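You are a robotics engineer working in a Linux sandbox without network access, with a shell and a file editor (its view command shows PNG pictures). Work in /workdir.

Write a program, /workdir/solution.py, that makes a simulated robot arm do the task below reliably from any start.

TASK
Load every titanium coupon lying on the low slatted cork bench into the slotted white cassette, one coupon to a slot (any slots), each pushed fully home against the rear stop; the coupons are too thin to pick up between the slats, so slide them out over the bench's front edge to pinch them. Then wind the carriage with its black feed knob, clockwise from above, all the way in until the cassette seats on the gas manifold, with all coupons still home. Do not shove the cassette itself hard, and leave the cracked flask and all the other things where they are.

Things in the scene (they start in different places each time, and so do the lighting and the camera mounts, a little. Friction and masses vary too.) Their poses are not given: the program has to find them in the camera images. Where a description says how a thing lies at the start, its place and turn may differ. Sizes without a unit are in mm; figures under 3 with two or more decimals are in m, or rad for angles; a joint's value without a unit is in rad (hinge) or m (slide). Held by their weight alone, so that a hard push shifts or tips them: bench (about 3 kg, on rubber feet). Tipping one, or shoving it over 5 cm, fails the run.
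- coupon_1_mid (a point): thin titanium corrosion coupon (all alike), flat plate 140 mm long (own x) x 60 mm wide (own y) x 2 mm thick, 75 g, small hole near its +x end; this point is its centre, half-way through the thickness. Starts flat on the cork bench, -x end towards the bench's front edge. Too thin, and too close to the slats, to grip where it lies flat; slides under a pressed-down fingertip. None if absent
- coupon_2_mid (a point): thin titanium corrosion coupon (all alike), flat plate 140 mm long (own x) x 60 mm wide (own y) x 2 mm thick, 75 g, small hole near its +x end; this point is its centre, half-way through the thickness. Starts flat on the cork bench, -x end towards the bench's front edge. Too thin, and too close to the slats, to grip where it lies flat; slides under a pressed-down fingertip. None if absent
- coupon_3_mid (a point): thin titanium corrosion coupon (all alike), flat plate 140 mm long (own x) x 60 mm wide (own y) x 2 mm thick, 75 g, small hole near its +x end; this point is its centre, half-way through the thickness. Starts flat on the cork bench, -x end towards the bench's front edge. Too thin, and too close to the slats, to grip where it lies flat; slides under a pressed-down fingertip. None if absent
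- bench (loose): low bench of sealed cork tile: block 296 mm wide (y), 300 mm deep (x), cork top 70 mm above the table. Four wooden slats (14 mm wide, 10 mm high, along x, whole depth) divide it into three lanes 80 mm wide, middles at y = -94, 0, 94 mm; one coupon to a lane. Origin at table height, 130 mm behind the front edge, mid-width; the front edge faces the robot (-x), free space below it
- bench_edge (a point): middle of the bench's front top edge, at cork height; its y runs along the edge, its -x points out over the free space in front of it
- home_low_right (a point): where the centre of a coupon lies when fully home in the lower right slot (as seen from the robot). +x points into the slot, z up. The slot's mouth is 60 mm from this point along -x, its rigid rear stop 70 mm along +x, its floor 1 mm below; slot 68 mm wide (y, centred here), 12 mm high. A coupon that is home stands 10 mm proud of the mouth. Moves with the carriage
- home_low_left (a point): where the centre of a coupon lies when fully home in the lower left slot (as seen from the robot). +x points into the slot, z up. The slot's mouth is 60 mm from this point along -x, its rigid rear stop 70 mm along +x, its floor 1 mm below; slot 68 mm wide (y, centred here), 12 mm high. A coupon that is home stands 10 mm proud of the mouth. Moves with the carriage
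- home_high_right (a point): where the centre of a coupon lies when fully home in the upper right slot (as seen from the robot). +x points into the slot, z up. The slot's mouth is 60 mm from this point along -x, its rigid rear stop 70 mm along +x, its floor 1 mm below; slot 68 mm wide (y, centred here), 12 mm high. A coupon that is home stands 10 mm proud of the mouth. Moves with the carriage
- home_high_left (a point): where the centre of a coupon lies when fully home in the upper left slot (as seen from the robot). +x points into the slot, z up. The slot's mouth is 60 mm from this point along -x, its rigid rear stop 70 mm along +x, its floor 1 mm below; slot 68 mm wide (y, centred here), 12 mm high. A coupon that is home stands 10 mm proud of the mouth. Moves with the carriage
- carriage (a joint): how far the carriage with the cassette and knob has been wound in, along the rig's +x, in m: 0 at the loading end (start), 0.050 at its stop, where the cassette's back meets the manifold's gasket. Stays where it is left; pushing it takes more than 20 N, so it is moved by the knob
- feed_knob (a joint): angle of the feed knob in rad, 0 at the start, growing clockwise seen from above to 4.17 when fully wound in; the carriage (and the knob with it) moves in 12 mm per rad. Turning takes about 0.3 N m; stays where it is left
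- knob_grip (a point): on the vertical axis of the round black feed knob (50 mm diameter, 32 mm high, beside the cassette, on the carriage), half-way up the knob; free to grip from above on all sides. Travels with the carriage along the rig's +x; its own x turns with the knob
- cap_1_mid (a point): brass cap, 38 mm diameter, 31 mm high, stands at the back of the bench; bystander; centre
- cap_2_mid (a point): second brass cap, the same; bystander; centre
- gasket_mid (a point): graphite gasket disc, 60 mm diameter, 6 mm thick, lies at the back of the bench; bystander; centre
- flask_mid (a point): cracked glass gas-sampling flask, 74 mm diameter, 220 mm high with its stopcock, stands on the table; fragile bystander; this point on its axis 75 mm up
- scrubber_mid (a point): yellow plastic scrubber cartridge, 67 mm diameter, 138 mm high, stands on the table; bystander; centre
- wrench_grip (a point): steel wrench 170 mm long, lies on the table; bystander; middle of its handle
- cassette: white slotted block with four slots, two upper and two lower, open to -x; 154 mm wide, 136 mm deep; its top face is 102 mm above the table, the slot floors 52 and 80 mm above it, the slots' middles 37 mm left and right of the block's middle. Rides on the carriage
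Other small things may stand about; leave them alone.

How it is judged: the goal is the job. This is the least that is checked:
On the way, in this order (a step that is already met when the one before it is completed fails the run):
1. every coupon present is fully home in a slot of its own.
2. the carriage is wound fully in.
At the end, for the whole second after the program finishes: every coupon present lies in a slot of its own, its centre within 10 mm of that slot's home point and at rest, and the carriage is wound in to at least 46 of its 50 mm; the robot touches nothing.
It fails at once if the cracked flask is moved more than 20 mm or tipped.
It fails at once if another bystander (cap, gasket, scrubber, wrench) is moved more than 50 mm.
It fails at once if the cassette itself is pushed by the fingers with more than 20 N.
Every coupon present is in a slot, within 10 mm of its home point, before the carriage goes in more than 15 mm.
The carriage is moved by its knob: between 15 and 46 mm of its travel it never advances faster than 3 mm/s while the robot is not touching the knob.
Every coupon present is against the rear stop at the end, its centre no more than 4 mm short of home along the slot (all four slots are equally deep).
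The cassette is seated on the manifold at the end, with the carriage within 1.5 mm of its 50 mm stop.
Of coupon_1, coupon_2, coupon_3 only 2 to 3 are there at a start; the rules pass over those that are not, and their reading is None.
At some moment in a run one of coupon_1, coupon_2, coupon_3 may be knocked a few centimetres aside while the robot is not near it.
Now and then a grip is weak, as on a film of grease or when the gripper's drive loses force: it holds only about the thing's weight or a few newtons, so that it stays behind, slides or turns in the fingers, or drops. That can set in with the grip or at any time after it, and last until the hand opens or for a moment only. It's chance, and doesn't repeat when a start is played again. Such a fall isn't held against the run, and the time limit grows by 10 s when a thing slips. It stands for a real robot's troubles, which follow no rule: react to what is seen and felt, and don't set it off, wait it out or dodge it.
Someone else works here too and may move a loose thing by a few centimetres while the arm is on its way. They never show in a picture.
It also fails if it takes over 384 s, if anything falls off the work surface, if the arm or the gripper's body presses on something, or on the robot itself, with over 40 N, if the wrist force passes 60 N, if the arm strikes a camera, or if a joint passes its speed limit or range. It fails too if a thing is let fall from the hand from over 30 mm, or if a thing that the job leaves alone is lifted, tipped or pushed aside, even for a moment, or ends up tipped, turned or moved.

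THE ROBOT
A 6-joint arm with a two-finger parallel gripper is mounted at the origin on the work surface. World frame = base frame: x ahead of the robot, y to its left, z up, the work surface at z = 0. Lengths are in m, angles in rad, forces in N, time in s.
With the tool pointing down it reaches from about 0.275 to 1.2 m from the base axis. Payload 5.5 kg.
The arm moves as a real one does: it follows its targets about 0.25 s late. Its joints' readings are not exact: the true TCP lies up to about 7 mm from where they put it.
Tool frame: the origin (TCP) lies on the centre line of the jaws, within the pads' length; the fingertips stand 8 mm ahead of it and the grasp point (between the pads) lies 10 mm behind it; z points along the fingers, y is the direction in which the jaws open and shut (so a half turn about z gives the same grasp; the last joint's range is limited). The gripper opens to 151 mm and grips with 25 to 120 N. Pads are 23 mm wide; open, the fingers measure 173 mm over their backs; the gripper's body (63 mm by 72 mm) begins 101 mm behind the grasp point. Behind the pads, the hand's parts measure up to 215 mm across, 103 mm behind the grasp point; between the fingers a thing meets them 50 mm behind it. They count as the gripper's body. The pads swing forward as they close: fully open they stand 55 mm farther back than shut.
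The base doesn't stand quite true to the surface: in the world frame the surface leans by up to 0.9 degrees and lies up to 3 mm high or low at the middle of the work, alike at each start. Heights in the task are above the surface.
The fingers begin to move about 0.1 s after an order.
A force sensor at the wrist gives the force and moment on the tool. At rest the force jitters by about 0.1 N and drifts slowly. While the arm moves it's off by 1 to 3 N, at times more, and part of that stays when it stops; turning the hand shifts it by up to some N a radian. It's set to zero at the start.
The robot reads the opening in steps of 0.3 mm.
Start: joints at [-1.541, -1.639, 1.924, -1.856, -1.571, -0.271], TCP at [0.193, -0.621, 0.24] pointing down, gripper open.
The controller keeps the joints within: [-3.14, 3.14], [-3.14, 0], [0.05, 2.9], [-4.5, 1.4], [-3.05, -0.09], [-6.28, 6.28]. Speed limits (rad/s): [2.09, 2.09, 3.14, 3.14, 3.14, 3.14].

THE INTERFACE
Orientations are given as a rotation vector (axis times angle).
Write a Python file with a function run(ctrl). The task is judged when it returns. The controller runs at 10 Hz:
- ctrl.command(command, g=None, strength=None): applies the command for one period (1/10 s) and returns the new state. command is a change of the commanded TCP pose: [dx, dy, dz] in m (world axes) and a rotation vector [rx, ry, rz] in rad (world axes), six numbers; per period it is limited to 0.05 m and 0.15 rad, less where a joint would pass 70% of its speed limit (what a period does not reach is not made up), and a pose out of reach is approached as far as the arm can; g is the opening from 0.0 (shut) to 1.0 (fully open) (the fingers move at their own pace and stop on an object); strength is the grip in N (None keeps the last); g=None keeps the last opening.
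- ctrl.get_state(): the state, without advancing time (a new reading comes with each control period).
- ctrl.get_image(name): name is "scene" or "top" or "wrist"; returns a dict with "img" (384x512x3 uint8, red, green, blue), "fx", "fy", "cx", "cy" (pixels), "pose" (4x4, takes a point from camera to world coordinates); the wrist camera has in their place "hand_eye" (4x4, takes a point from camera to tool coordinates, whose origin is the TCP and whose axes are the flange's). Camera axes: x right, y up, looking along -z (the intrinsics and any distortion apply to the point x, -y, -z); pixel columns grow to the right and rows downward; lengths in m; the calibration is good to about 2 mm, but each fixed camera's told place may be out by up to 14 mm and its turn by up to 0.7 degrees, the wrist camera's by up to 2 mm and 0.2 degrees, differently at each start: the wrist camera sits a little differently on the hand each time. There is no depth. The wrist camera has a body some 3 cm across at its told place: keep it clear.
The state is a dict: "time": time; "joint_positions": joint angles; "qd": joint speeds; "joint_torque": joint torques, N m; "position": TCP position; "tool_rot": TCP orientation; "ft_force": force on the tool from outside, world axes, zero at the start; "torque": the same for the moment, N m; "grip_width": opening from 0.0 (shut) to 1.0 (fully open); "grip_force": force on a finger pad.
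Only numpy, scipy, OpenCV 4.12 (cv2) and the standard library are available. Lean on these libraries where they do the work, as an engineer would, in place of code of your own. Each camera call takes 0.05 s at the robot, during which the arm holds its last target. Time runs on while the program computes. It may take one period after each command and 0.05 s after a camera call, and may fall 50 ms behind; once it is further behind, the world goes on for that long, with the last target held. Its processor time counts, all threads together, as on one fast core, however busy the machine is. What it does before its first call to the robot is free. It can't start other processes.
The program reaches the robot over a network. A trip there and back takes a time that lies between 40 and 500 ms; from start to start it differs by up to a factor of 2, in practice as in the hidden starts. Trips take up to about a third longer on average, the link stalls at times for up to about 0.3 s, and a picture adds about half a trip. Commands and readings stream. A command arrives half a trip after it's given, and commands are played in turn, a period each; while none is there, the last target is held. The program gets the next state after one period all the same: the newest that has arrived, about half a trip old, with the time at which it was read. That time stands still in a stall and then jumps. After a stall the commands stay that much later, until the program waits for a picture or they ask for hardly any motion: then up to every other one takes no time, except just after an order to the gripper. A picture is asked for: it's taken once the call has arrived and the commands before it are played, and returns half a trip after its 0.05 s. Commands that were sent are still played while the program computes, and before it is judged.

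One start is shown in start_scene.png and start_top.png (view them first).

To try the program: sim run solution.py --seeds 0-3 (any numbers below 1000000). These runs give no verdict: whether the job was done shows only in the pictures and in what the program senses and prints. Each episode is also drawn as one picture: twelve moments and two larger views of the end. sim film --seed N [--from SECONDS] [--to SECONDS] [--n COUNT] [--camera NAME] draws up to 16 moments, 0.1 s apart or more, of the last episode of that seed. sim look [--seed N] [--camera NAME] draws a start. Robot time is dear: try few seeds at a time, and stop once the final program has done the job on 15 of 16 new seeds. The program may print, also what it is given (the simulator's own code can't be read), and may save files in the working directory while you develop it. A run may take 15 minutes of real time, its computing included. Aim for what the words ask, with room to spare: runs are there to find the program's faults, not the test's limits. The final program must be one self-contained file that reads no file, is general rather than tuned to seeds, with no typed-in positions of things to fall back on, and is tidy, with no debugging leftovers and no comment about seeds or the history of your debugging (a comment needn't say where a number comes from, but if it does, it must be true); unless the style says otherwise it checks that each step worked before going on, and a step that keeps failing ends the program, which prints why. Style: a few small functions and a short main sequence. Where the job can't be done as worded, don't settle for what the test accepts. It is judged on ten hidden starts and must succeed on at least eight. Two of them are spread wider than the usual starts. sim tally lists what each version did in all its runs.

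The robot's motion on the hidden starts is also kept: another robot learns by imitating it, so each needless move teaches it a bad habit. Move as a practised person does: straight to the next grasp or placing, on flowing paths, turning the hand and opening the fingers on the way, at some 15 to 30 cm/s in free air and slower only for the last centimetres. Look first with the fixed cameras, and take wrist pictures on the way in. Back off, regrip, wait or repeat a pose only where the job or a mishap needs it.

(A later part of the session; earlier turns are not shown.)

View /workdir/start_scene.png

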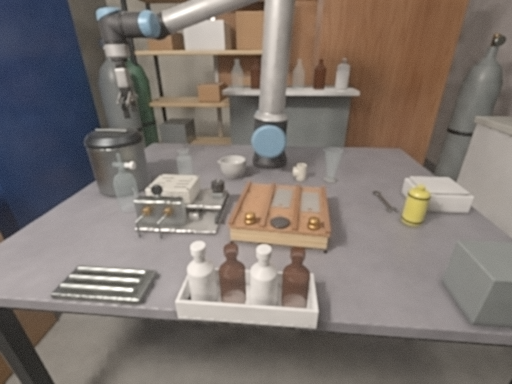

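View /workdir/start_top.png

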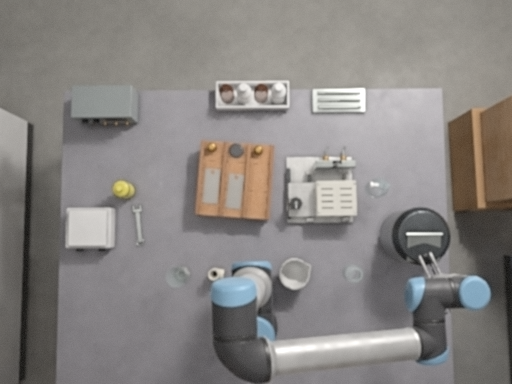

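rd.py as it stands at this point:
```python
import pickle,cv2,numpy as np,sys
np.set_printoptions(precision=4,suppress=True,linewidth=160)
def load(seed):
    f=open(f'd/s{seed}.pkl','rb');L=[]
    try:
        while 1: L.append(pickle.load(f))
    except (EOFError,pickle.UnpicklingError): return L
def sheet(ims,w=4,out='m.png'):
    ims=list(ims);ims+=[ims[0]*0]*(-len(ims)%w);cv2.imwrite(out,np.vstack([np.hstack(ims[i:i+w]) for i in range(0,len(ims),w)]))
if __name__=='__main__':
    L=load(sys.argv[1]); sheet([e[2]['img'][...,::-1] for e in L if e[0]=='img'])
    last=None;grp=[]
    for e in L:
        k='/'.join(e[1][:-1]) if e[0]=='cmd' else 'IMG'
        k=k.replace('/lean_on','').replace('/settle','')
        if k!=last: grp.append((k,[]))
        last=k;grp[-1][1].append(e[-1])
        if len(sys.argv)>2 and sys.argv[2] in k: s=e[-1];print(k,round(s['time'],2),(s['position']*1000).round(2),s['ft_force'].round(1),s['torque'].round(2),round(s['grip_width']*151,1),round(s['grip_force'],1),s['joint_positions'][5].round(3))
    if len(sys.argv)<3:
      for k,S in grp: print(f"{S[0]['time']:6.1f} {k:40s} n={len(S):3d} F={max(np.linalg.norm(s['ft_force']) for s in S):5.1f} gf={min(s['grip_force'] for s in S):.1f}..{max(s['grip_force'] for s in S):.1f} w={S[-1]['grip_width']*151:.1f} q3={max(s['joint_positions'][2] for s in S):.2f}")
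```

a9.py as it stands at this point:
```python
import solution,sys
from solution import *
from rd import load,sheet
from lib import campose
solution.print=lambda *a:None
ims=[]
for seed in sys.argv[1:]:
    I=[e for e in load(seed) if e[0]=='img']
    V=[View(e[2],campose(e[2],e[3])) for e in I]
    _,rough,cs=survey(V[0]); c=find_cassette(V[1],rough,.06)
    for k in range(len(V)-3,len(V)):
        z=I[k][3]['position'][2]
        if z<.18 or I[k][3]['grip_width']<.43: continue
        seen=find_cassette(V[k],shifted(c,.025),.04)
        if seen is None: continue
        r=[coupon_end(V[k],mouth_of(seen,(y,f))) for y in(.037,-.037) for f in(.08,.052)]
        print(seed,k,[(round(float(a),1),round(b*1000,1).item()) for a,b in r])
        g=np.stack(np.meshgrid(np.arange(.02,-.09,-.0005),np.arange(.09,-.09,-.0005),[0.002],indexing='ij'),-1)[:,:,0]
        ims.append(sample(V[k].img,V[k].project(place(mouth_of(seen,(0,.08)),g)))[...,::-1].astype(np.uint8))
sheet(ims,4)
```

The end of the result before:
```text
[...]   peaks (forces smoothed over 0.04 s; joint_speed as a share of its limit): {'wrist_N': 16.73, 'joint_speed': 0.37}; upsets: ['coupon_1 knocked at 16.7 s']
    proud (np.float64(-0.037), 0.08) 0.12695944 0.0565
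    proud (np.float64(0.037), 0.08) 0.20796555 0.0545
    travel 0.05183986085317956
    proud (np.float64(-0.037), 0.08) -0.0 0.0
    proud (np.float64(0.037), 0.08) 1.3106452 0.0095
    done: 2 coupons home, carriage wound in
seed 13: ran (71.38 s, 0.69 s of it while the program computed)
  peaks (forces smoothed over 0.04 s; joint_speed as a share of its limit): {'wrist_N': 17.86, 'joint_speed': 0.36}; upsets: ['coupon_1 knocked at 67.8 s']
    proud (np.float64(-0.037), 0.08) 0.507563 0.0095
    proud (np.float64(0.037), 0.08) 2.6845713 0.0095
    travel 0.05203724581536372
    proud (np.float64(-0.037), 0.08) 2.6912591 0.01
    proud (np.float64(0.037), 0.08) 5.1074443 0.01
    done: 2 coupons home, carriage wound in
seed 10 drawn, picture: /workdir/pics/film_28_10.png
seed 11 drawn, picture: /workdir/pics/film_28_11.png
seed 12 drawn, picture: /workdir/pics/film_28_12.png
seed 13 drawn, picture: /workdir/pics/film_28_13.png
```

```bash
cd /workdir; sed -n '/^seed 4: /,/^seed 5: /p' l1.txt | cut -c1-140;  sed -n '/^seed 6: /,$p' l1.txt | cut -c1-140; python3 rd.py 6 >/dev/null; cp m.png m6.png; python3 a9.py 12 13 5 10; cp m.png m2.png; python3 rd.py 4 | tail -32
```

View /workdir/m.png

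View /workdir/m6.png

View /workdir/m2.png

```text
seed 4: ran (110.65 s, 0.53 s of it while the program computed)
  peaks (forces smoothed over 0.04 s; joint_speed as a share of its limit): {'wrist_N': 40.04, 'joint_speed': 0.38}
  printed:
    LOG d/log_7e5356db.pkl
    spot 0.8841760754585266
    spot 0.8956754207611084
    spot 0.8836276531219482
    cassette [0.5464 0.1944 0.1064 0.1835 0.    ] 0.808695652173913
    bench [ 0.6298 -0.1191  0.0744 -0.1494  0.    ] 0.8840579710144928
    spot 0.8784946203231812
    coupon [ 0.6115 -0.0178  0.0757 -0.1572  0.    ] [-0.0332  0.0974  0.0014] 0.9936708860759493
    touch 0.0013254270441716842
    held [0.031  0.0001 0.0058 0.002  0.0095] 0.9545454545454546 42.38002762198448
    held [0.0311 0.0003 0.0052 0.0013 0.0059] 0.8615384615384616 42.38717570900917
    held [0.0305 0.0002 0.0054 0.0019 0.0187] 0.95 42.389903515577316
    push 0.00367418877127407 0.0035
    bench [ 0.6304 -0.118   0.076  -0.1412  0.    ] 0.5394736842105263
    spot 0.901031494140625
    coupon [ 0.6123 -0.1129  0.0765 -0.0805  0.    ] [-0.0187  0.0025  0.0005] 0.9914529914529915
    touch -0.0012983783368075291
    held [ 0.0313  0.0001  0.0071 -0.0009  0.0037] 0.9692307692307692 42.43534862995148
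    held [ 0.0315  0.0002  0.0065  0.0016 -0.0046] 0.7846153846153846 42.441575825214386
    held [0.0311 0.0001 0.0062 0.0024 0.0103] 0.875 42.444459199905396
    push 0.0023535973235501604 0.0022
    bench [ 0.6305 -0.1196  0.0756 -0.1453  0.    ] 0.8571428571428571
    spot 0.8829257488250732
    coupon [ 0.606  -0.2145  0.0758 -0.1174  0.    ] [-0.0105 -0.0974  0.0001] 1.0
    touch -0.0013074524587013553
    held [ 0.0307  0.0002 -0.0145  0.0019  0.0025] 0.9375 0.0
    the pinch did not hold
    bench [ 0.6296 -0.1189  0.0754 -0.1451  0.    ] 0.7415730337078652
    spot 0.5356373190879822
    coupon [ 0.4814 -0.1923  0.0772 -0.1441  0.    ] [-0.136  -0.0941  0.0018] 1.0
    touch 0.00020995202391699275
    held [ 0.0312 -0.      0.0063 -0.0066  0.0137] 1.0 42.42171214622431
    held [ 0.0327 -0.      0.006  -0.0022 -0.0302] 0.835820895522388 42.432934097396355
    held [ 0.0295  0.0001 -0.0012 -0.0042 -0.0993] 0.8461538461538461 46.628570404898255
    the coupon slipped
    table 1 0.31085461378097534 [ 0.398   0.1443  0.0029 -1.3913  0.    ] 0.9897959183673469 1.0
    table 1 0.264104425907135 [ 0.4005  0.1453  0.0064 -1.396   0.    ] 0.9183673469387755 1.0
    held [ 0.0302  0.0005 -0.0033  0.0092 -0.0052] 1.0 26.64620613133593
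    held [ 0.0305  0.0004 -0.0033  0.0101 -0.015 ] 0.8194444444444444 26.662967272714013
    held [ 0.0292  0.0005 -0.0038  0.0058  0.0082] 0.851063829787234 26.66405245763599
    push -inf 0.0022
    push None 0.0022
    stopped: the fingertips do not feel a coupon at the slot's mouth
seed 5: ran (65.61 s, 0.55 s of it while the program computed)
seed 6: ran (91.36 s, 0.75 s of it while the program computed)
  peaks (forces smoothed over 0.04 s; joint_speed as a share of its limit): {'wrist_N': 18.57, 'joint_speed': 0.39}; upsets: ['coupon_1 knoc
  printed:
    LOG d/log_2c363ed4.pkl
    spot 0.13368883728981018
    spot 0.8906993865966797
    spot 0.8803797960281372
    cassette [ 0.5795  0.2365  0.1104 -0.2228  0.    ] 0.96484375
    bench [ 0.679  -0.0893  0.0784 -0.1145  0.    ] 0.8169014084507042
    spot 0.8924074769020081
    coupon [ 0.6311  0.0076  0.0785 -0.1834  0.    ] [-0.0587  0.0907  0.0001] 0.9915966386554622
    touch -0.0014323892592568443
    held [ 0.0308  0.0001  0.0014  0.0001 -0.1252] 0.8615384615384616 42.2441124325087
    the pinch did not hold
    bench [ 0.6775 -0.088   0.0757 -0.1146  0.    ] 0.8125
    spot 0.10251802206039429
    table 1 0.31380385160446167 [ 0.4897  0.0921  0.0034 -1.6166  0.    ] 1.0 0.84566325
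    table 1 0.29657769203186035 [ 0.4931  0.0994  0.0086 -1.6438  0.    ] 0.9876543209876543 0.8367347
    held [ 0.0305 -0.0001 -0.0006  0.0114 -0.0106] 0.9583333333333334 26.578475935093593
    held [ 0.0305  0.     -0.0005  0.0085 -0.0126] 0.8873239436619719 26.59181862618425
    held [ 0.0316 -0.     -0.0005  0.0142 -0.0373] 0.8888888888888888 26.593877284030896
    push 0.004042838377088763 0.0035
    bench [ 0.6781 -0.089   0.0757 -0.1137  0.    ] 0.9178082191780822
    spot 0.9058701992034912
    coupon [ 0.672  -0.0858  0.0783 -0.1774  0.    ] [-0.0064  0.0025  0.0027] 1.0
    touch -0.0013522132316388658
    held [ 0.0302 -0.0005 -0.012   0.0016  0.0023] 0.984375 0.0
    the pinch did not hold
    bench [ 0.6773 -0.0884  0.0753 -0.1126  0.    ] 0.7767857142857143
    spot 0.5201900005340576
    coupon [ 0.5419 -0.0733  0.0796 -0.1096  0.    ] [-0.1363 -0.0002  0.0044] 1.0
    touch 0.000189222590595714
    held [ 0.0309 -0.0006  0.0089 -0.0038  0.0071] 0.9848484848484849 42.37878888845444
    held [ 0.031  -0.0005  0.0081 -0.0044 -0.0016] 0.9242424242424242 42.38616496324539
    held [ 0.0295 -0.0006  0.0079 -0.0041  0.025 ] 1.0 42.38887444138527
    push 0.002094273680156051 0.0022
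    cassette [ 0.579   0.2366  0.1102 -0.2251  0.    ] 1.0
    knob [-0.0176  0.1602  0.    ] 0.65625
    proud (np.float64(0.037), 0.08) 5.188326 0.0095
    proud (np.float64(-0.037), 0.08) 3.1650114 0.0095
    turned 4.245117043199997 True
    cassette [ 0.63    0.2232  0.1096 -0.2241  0.    ] 0.995475113122172
    travel 0.050990134351260104
    proud (np.float64(0.037), 0.08) 3.556047 0.009000000000000001
    proud (np.float64(-0.037), 0.08) 1.0282158 0.01
    done: 2 coupons home, carriage wound in
seed 4 drawn, picture: /workdir/pics/film_24_4.png
seed 5 drawn, picture: /workdir/pics/film_24_5.png
seed 6 drawn, picture: /workdir/pics/film_24_6.png
3 run
12 10 [(0.2, 54.5), (0.5, 10.0), (0.2, 72.0), (2.4, 11.0)]
12 11 [(1.3, 9.5), (1.2, 10.0), (-0.0, 0.0), (1.3, 59.5)]
13 10 [(2.7, 9.5), (2.7, 11.0), (0.5, 9.5), (0.3, 74.5)]
13 11 [(5.1, 10.0), (5.1, 10.5), (2.5, 10.0), (3.7, 10.0)]
5 10 [(3.9, 10.0), (4.1, 11.0), (3.1, 10.0), (0.2, 51.5)]
5 11 [(6.1, 10.0), (5.8, 10.5), (-0.0, 0.0), (-0.0, 0.0)]
10 14 [(6.0, 10.0), (5.7, 11.0), (5.1, 10.0), (3.3, 10.5)]
10 15 [(5.5, 10.0), (5.2, 10.5), (-0.0, 0.0), (0.6, 10.5)]
  73.3 lay_down/glide                           n= 53 F= 21.2 gf=46.3..46.6 w=57.6 q3=2.53
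  78.6 lay_down                                 n=  5 F=  3.3 gf=46.3..46.4 w=57.6 q3=2.55
  79.1 lay_down/set_fingers                     n=  4 F=  3.3 gf=0.0..46.4 w=65.1 q3=2.55
  79.4 take_from_table/seek_on_table/look/glide n= 23 F=  2.7 gf=0.0..0.0 w=70.1 q3=2.55
  81.8 take_from_table/seek_on_table/look       n=  4 F=  1.2 gf=0.0..0.0 w=70.1 q3=2.10
  82.4 IMG                                      n=  1 F=  1.0 gf=0.0..0.0 w=70.1 q3=2.05
  82.5 take_from_table/seek_on_table/look/glide n= 17 F=  3.1 gf=0.0..0.0 w=70.1 q3=2.31
  84.2 take_from_table/seek_on_table/look       n=  4 F=  1.7 gf=0.0..0.0 w=70.1 q3=2.36
  84.9 IMG                                      n=  1 F=  0.9 gf=0.0..0.0 w=70.1 q3=2.37
  85.0 take_from_table/glide                    n= 17 F=  1.8 gf=0.0..0.0 w=70.1 q3=2.52
  86.7 take_from_table/feel                     n= 38 F=  3.8 gf=0.0..2.0 w=70.1 q3=2.54
  90.5 take_from_table                          n=  7 F= 18.1 gf=0.0..8.4 w=70.1 q3=2.54
  91.2 take_from_table/pinch_and_lift/set_fingers n=  5 F=  5.2 gf=0.0..25.4 w=58.1 q3=2.54
  91.7 take_from_table/pinch_and_lift/glide     n=  5 F=  5.2 gf=25.4..26.6 w=58.1 q3=2.54
  92.2 take_from_table/pinch_and_lift           n=  2 F=  2.3 gf=26.6..26.6 w=58.1 q3=2.53
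  92.6 IMG                                      n=  1 F=  0.7 gf=26.6..26.6 w=58.1 q3=2.51
  92.7 carry/glide                              n= 23 F=  3.4 gf=26.6..26.7 w=58.1 q3=2.51
  95.2 IMG                                      n=  1 F=  1.3 gf=26.7..26.7 w=58.1 q3=2.42
  95.4 insert/glide                             n= 14 F=  2.4 gf=26.7..26.7 w=58.1 q3=2.46
  97.0 IMG                                      n=  1 F=  1.2 gf=26.7..26.7 w=58.1 q3=2.44
  97.1 insert/glide                             n=  9 F=  1.6 gf=26.7..26.7 w=58.1 q3=2.44
  98.0 insert                                   n=  3 F=  1.6 gf=26.7..26.7 w=58.1 q3=2.38
  98.3 insert/set_fingers                       n=  4 F=  1.4 gf=0.0..44.2 w=69.8 q3=2.36
  98.7 push_home/glide                          n=  6 F=  3.8 gf=0.0..0.0 w=70.1 q3=2.39
  99.3 push_home                                n=  3 F=  0.8 gf=0.0..0.0 w=70.1 q3=2.52
  99.6 push_home/glide                          n= 10 F= 40.5 gf=0.0..19.2 w=0.0 q3=2.54
 100.6 push_home/set_fingers                    n=  9 F= 39.6 gf=0.0..18.6 w=69.8 q3=2.51
 101.5 push_home/glide                          n=  5 F=  1.5 gf=0.0..0.0 w=70.1 q3=2.52
 102.0 push_home                                n=  4 F=  1.9 gf=0.0..0.0 w=70.1 q3=2.57
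 102.4 push_home/glide                          n= 15 F=  1.2 gf=0.0..0.1 w=0.0 q3=2.57
 103.9 push_home/feel                           n= 50 F=  1.2 gf=0.1..0.1 w=-0.0 q3=2.48
 108.9 glide                                    n=  3 F=  0.6 gf=0.1..0.1 w=-0.0 q3=2.45
```

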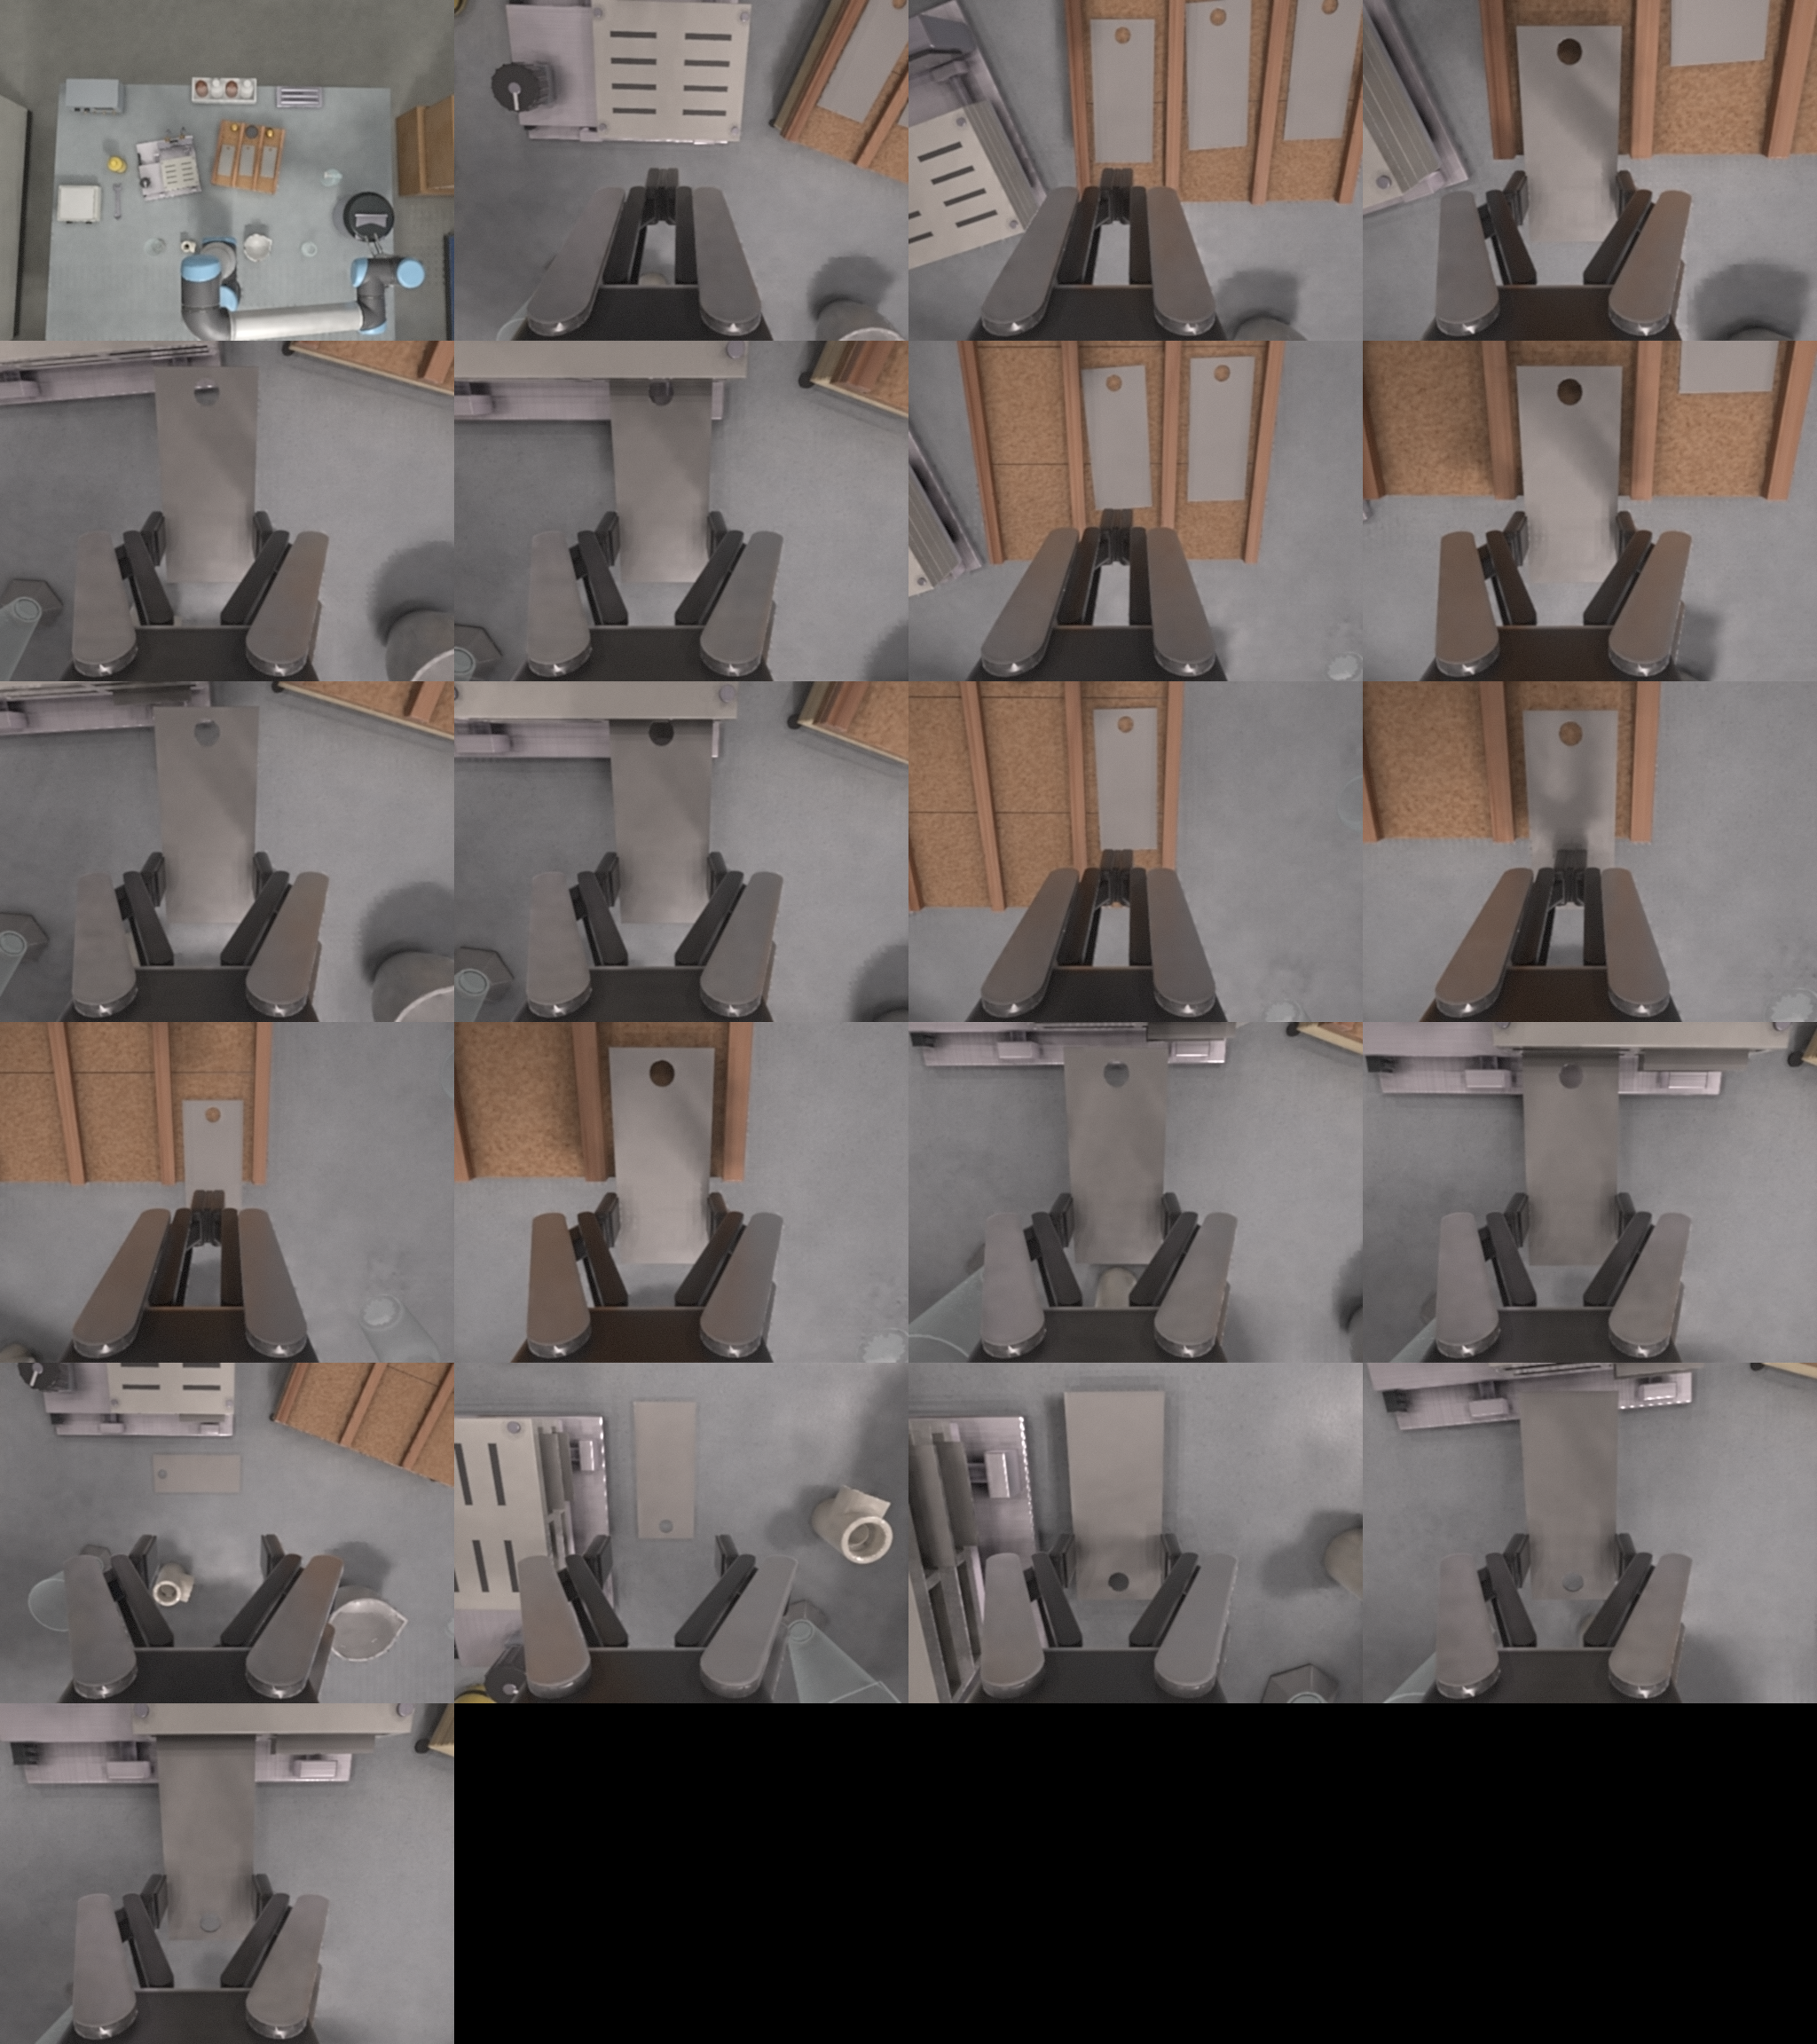

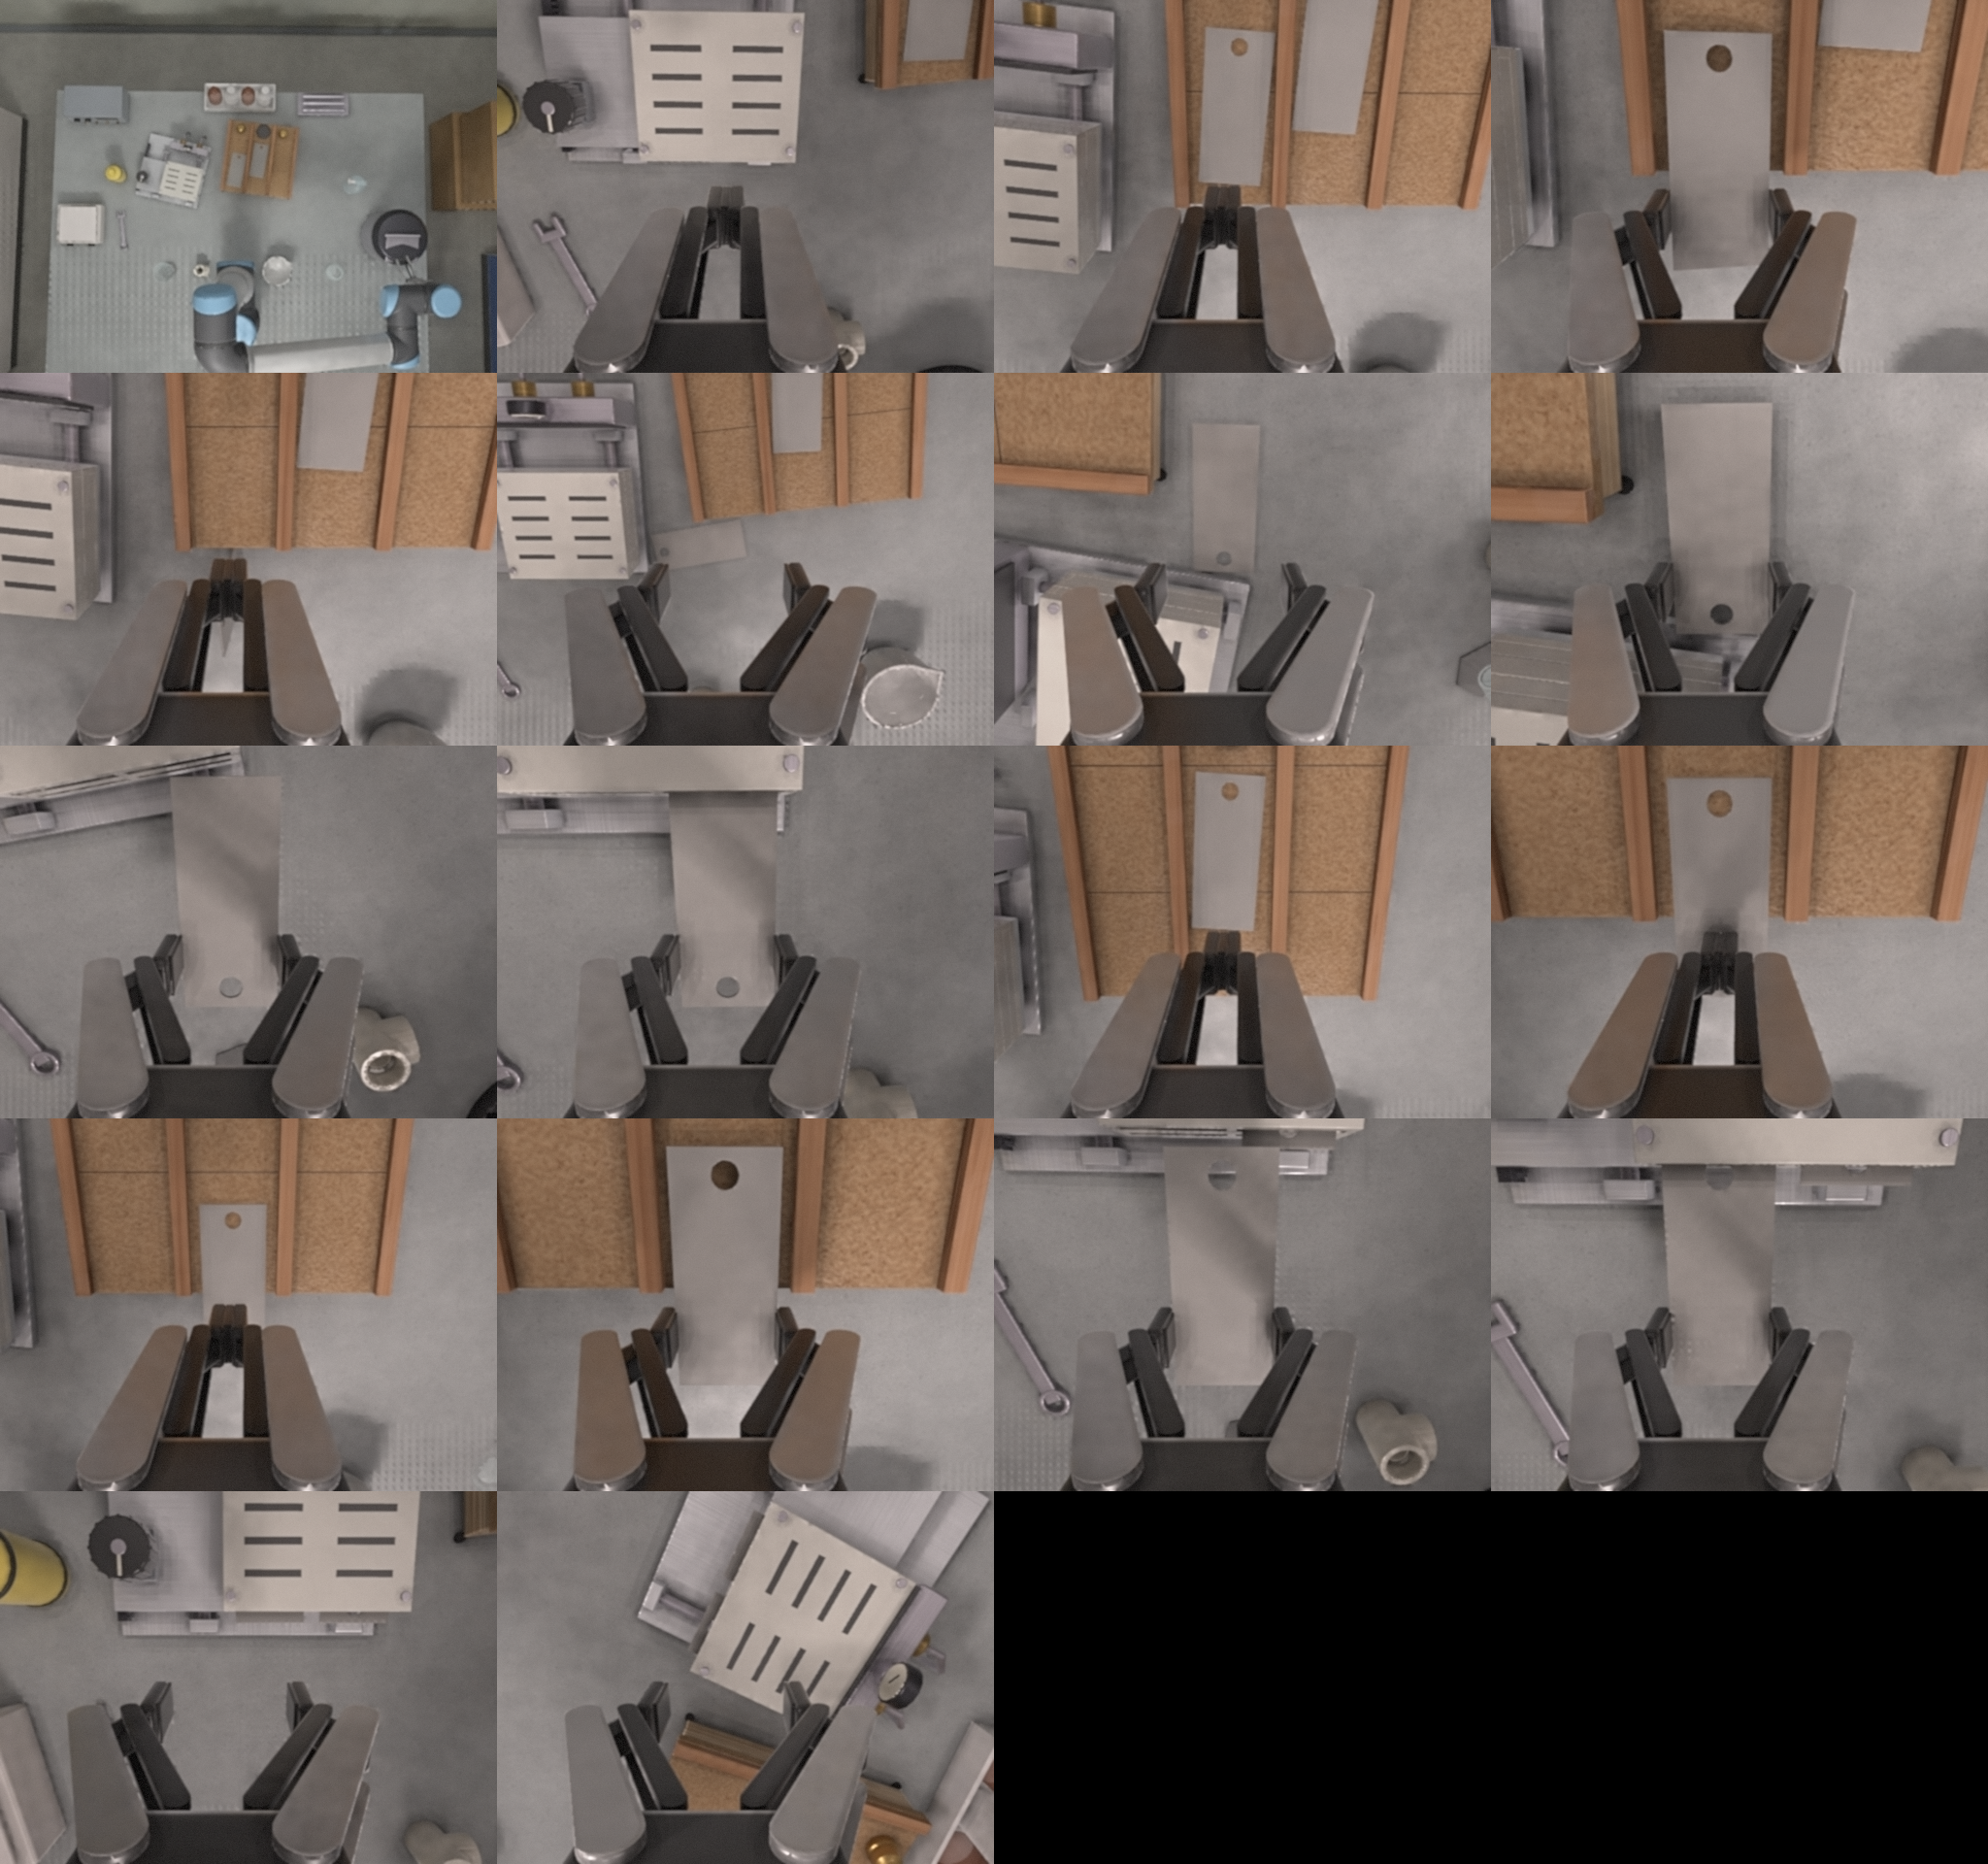

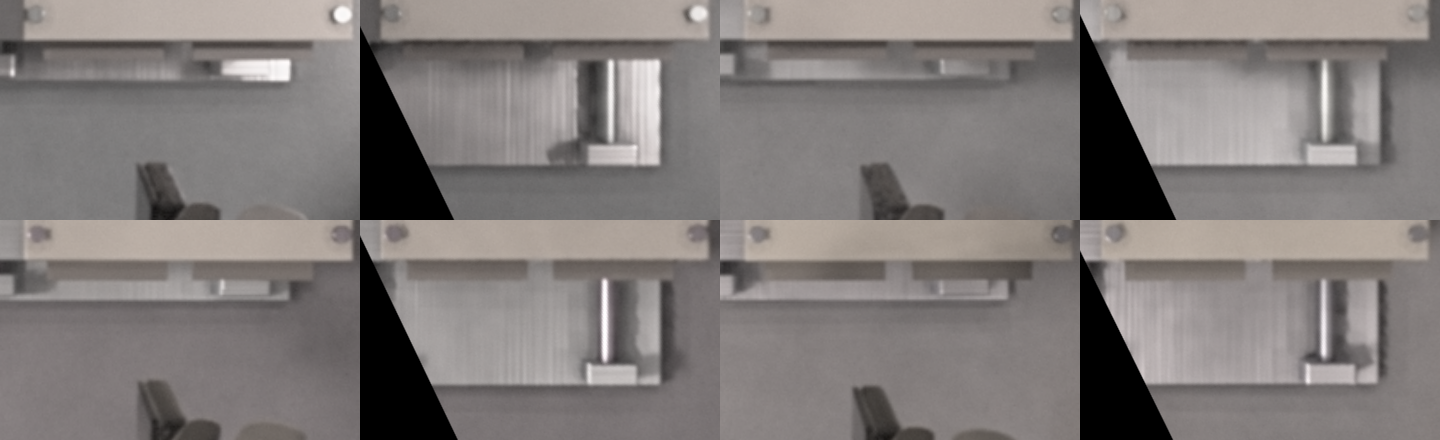

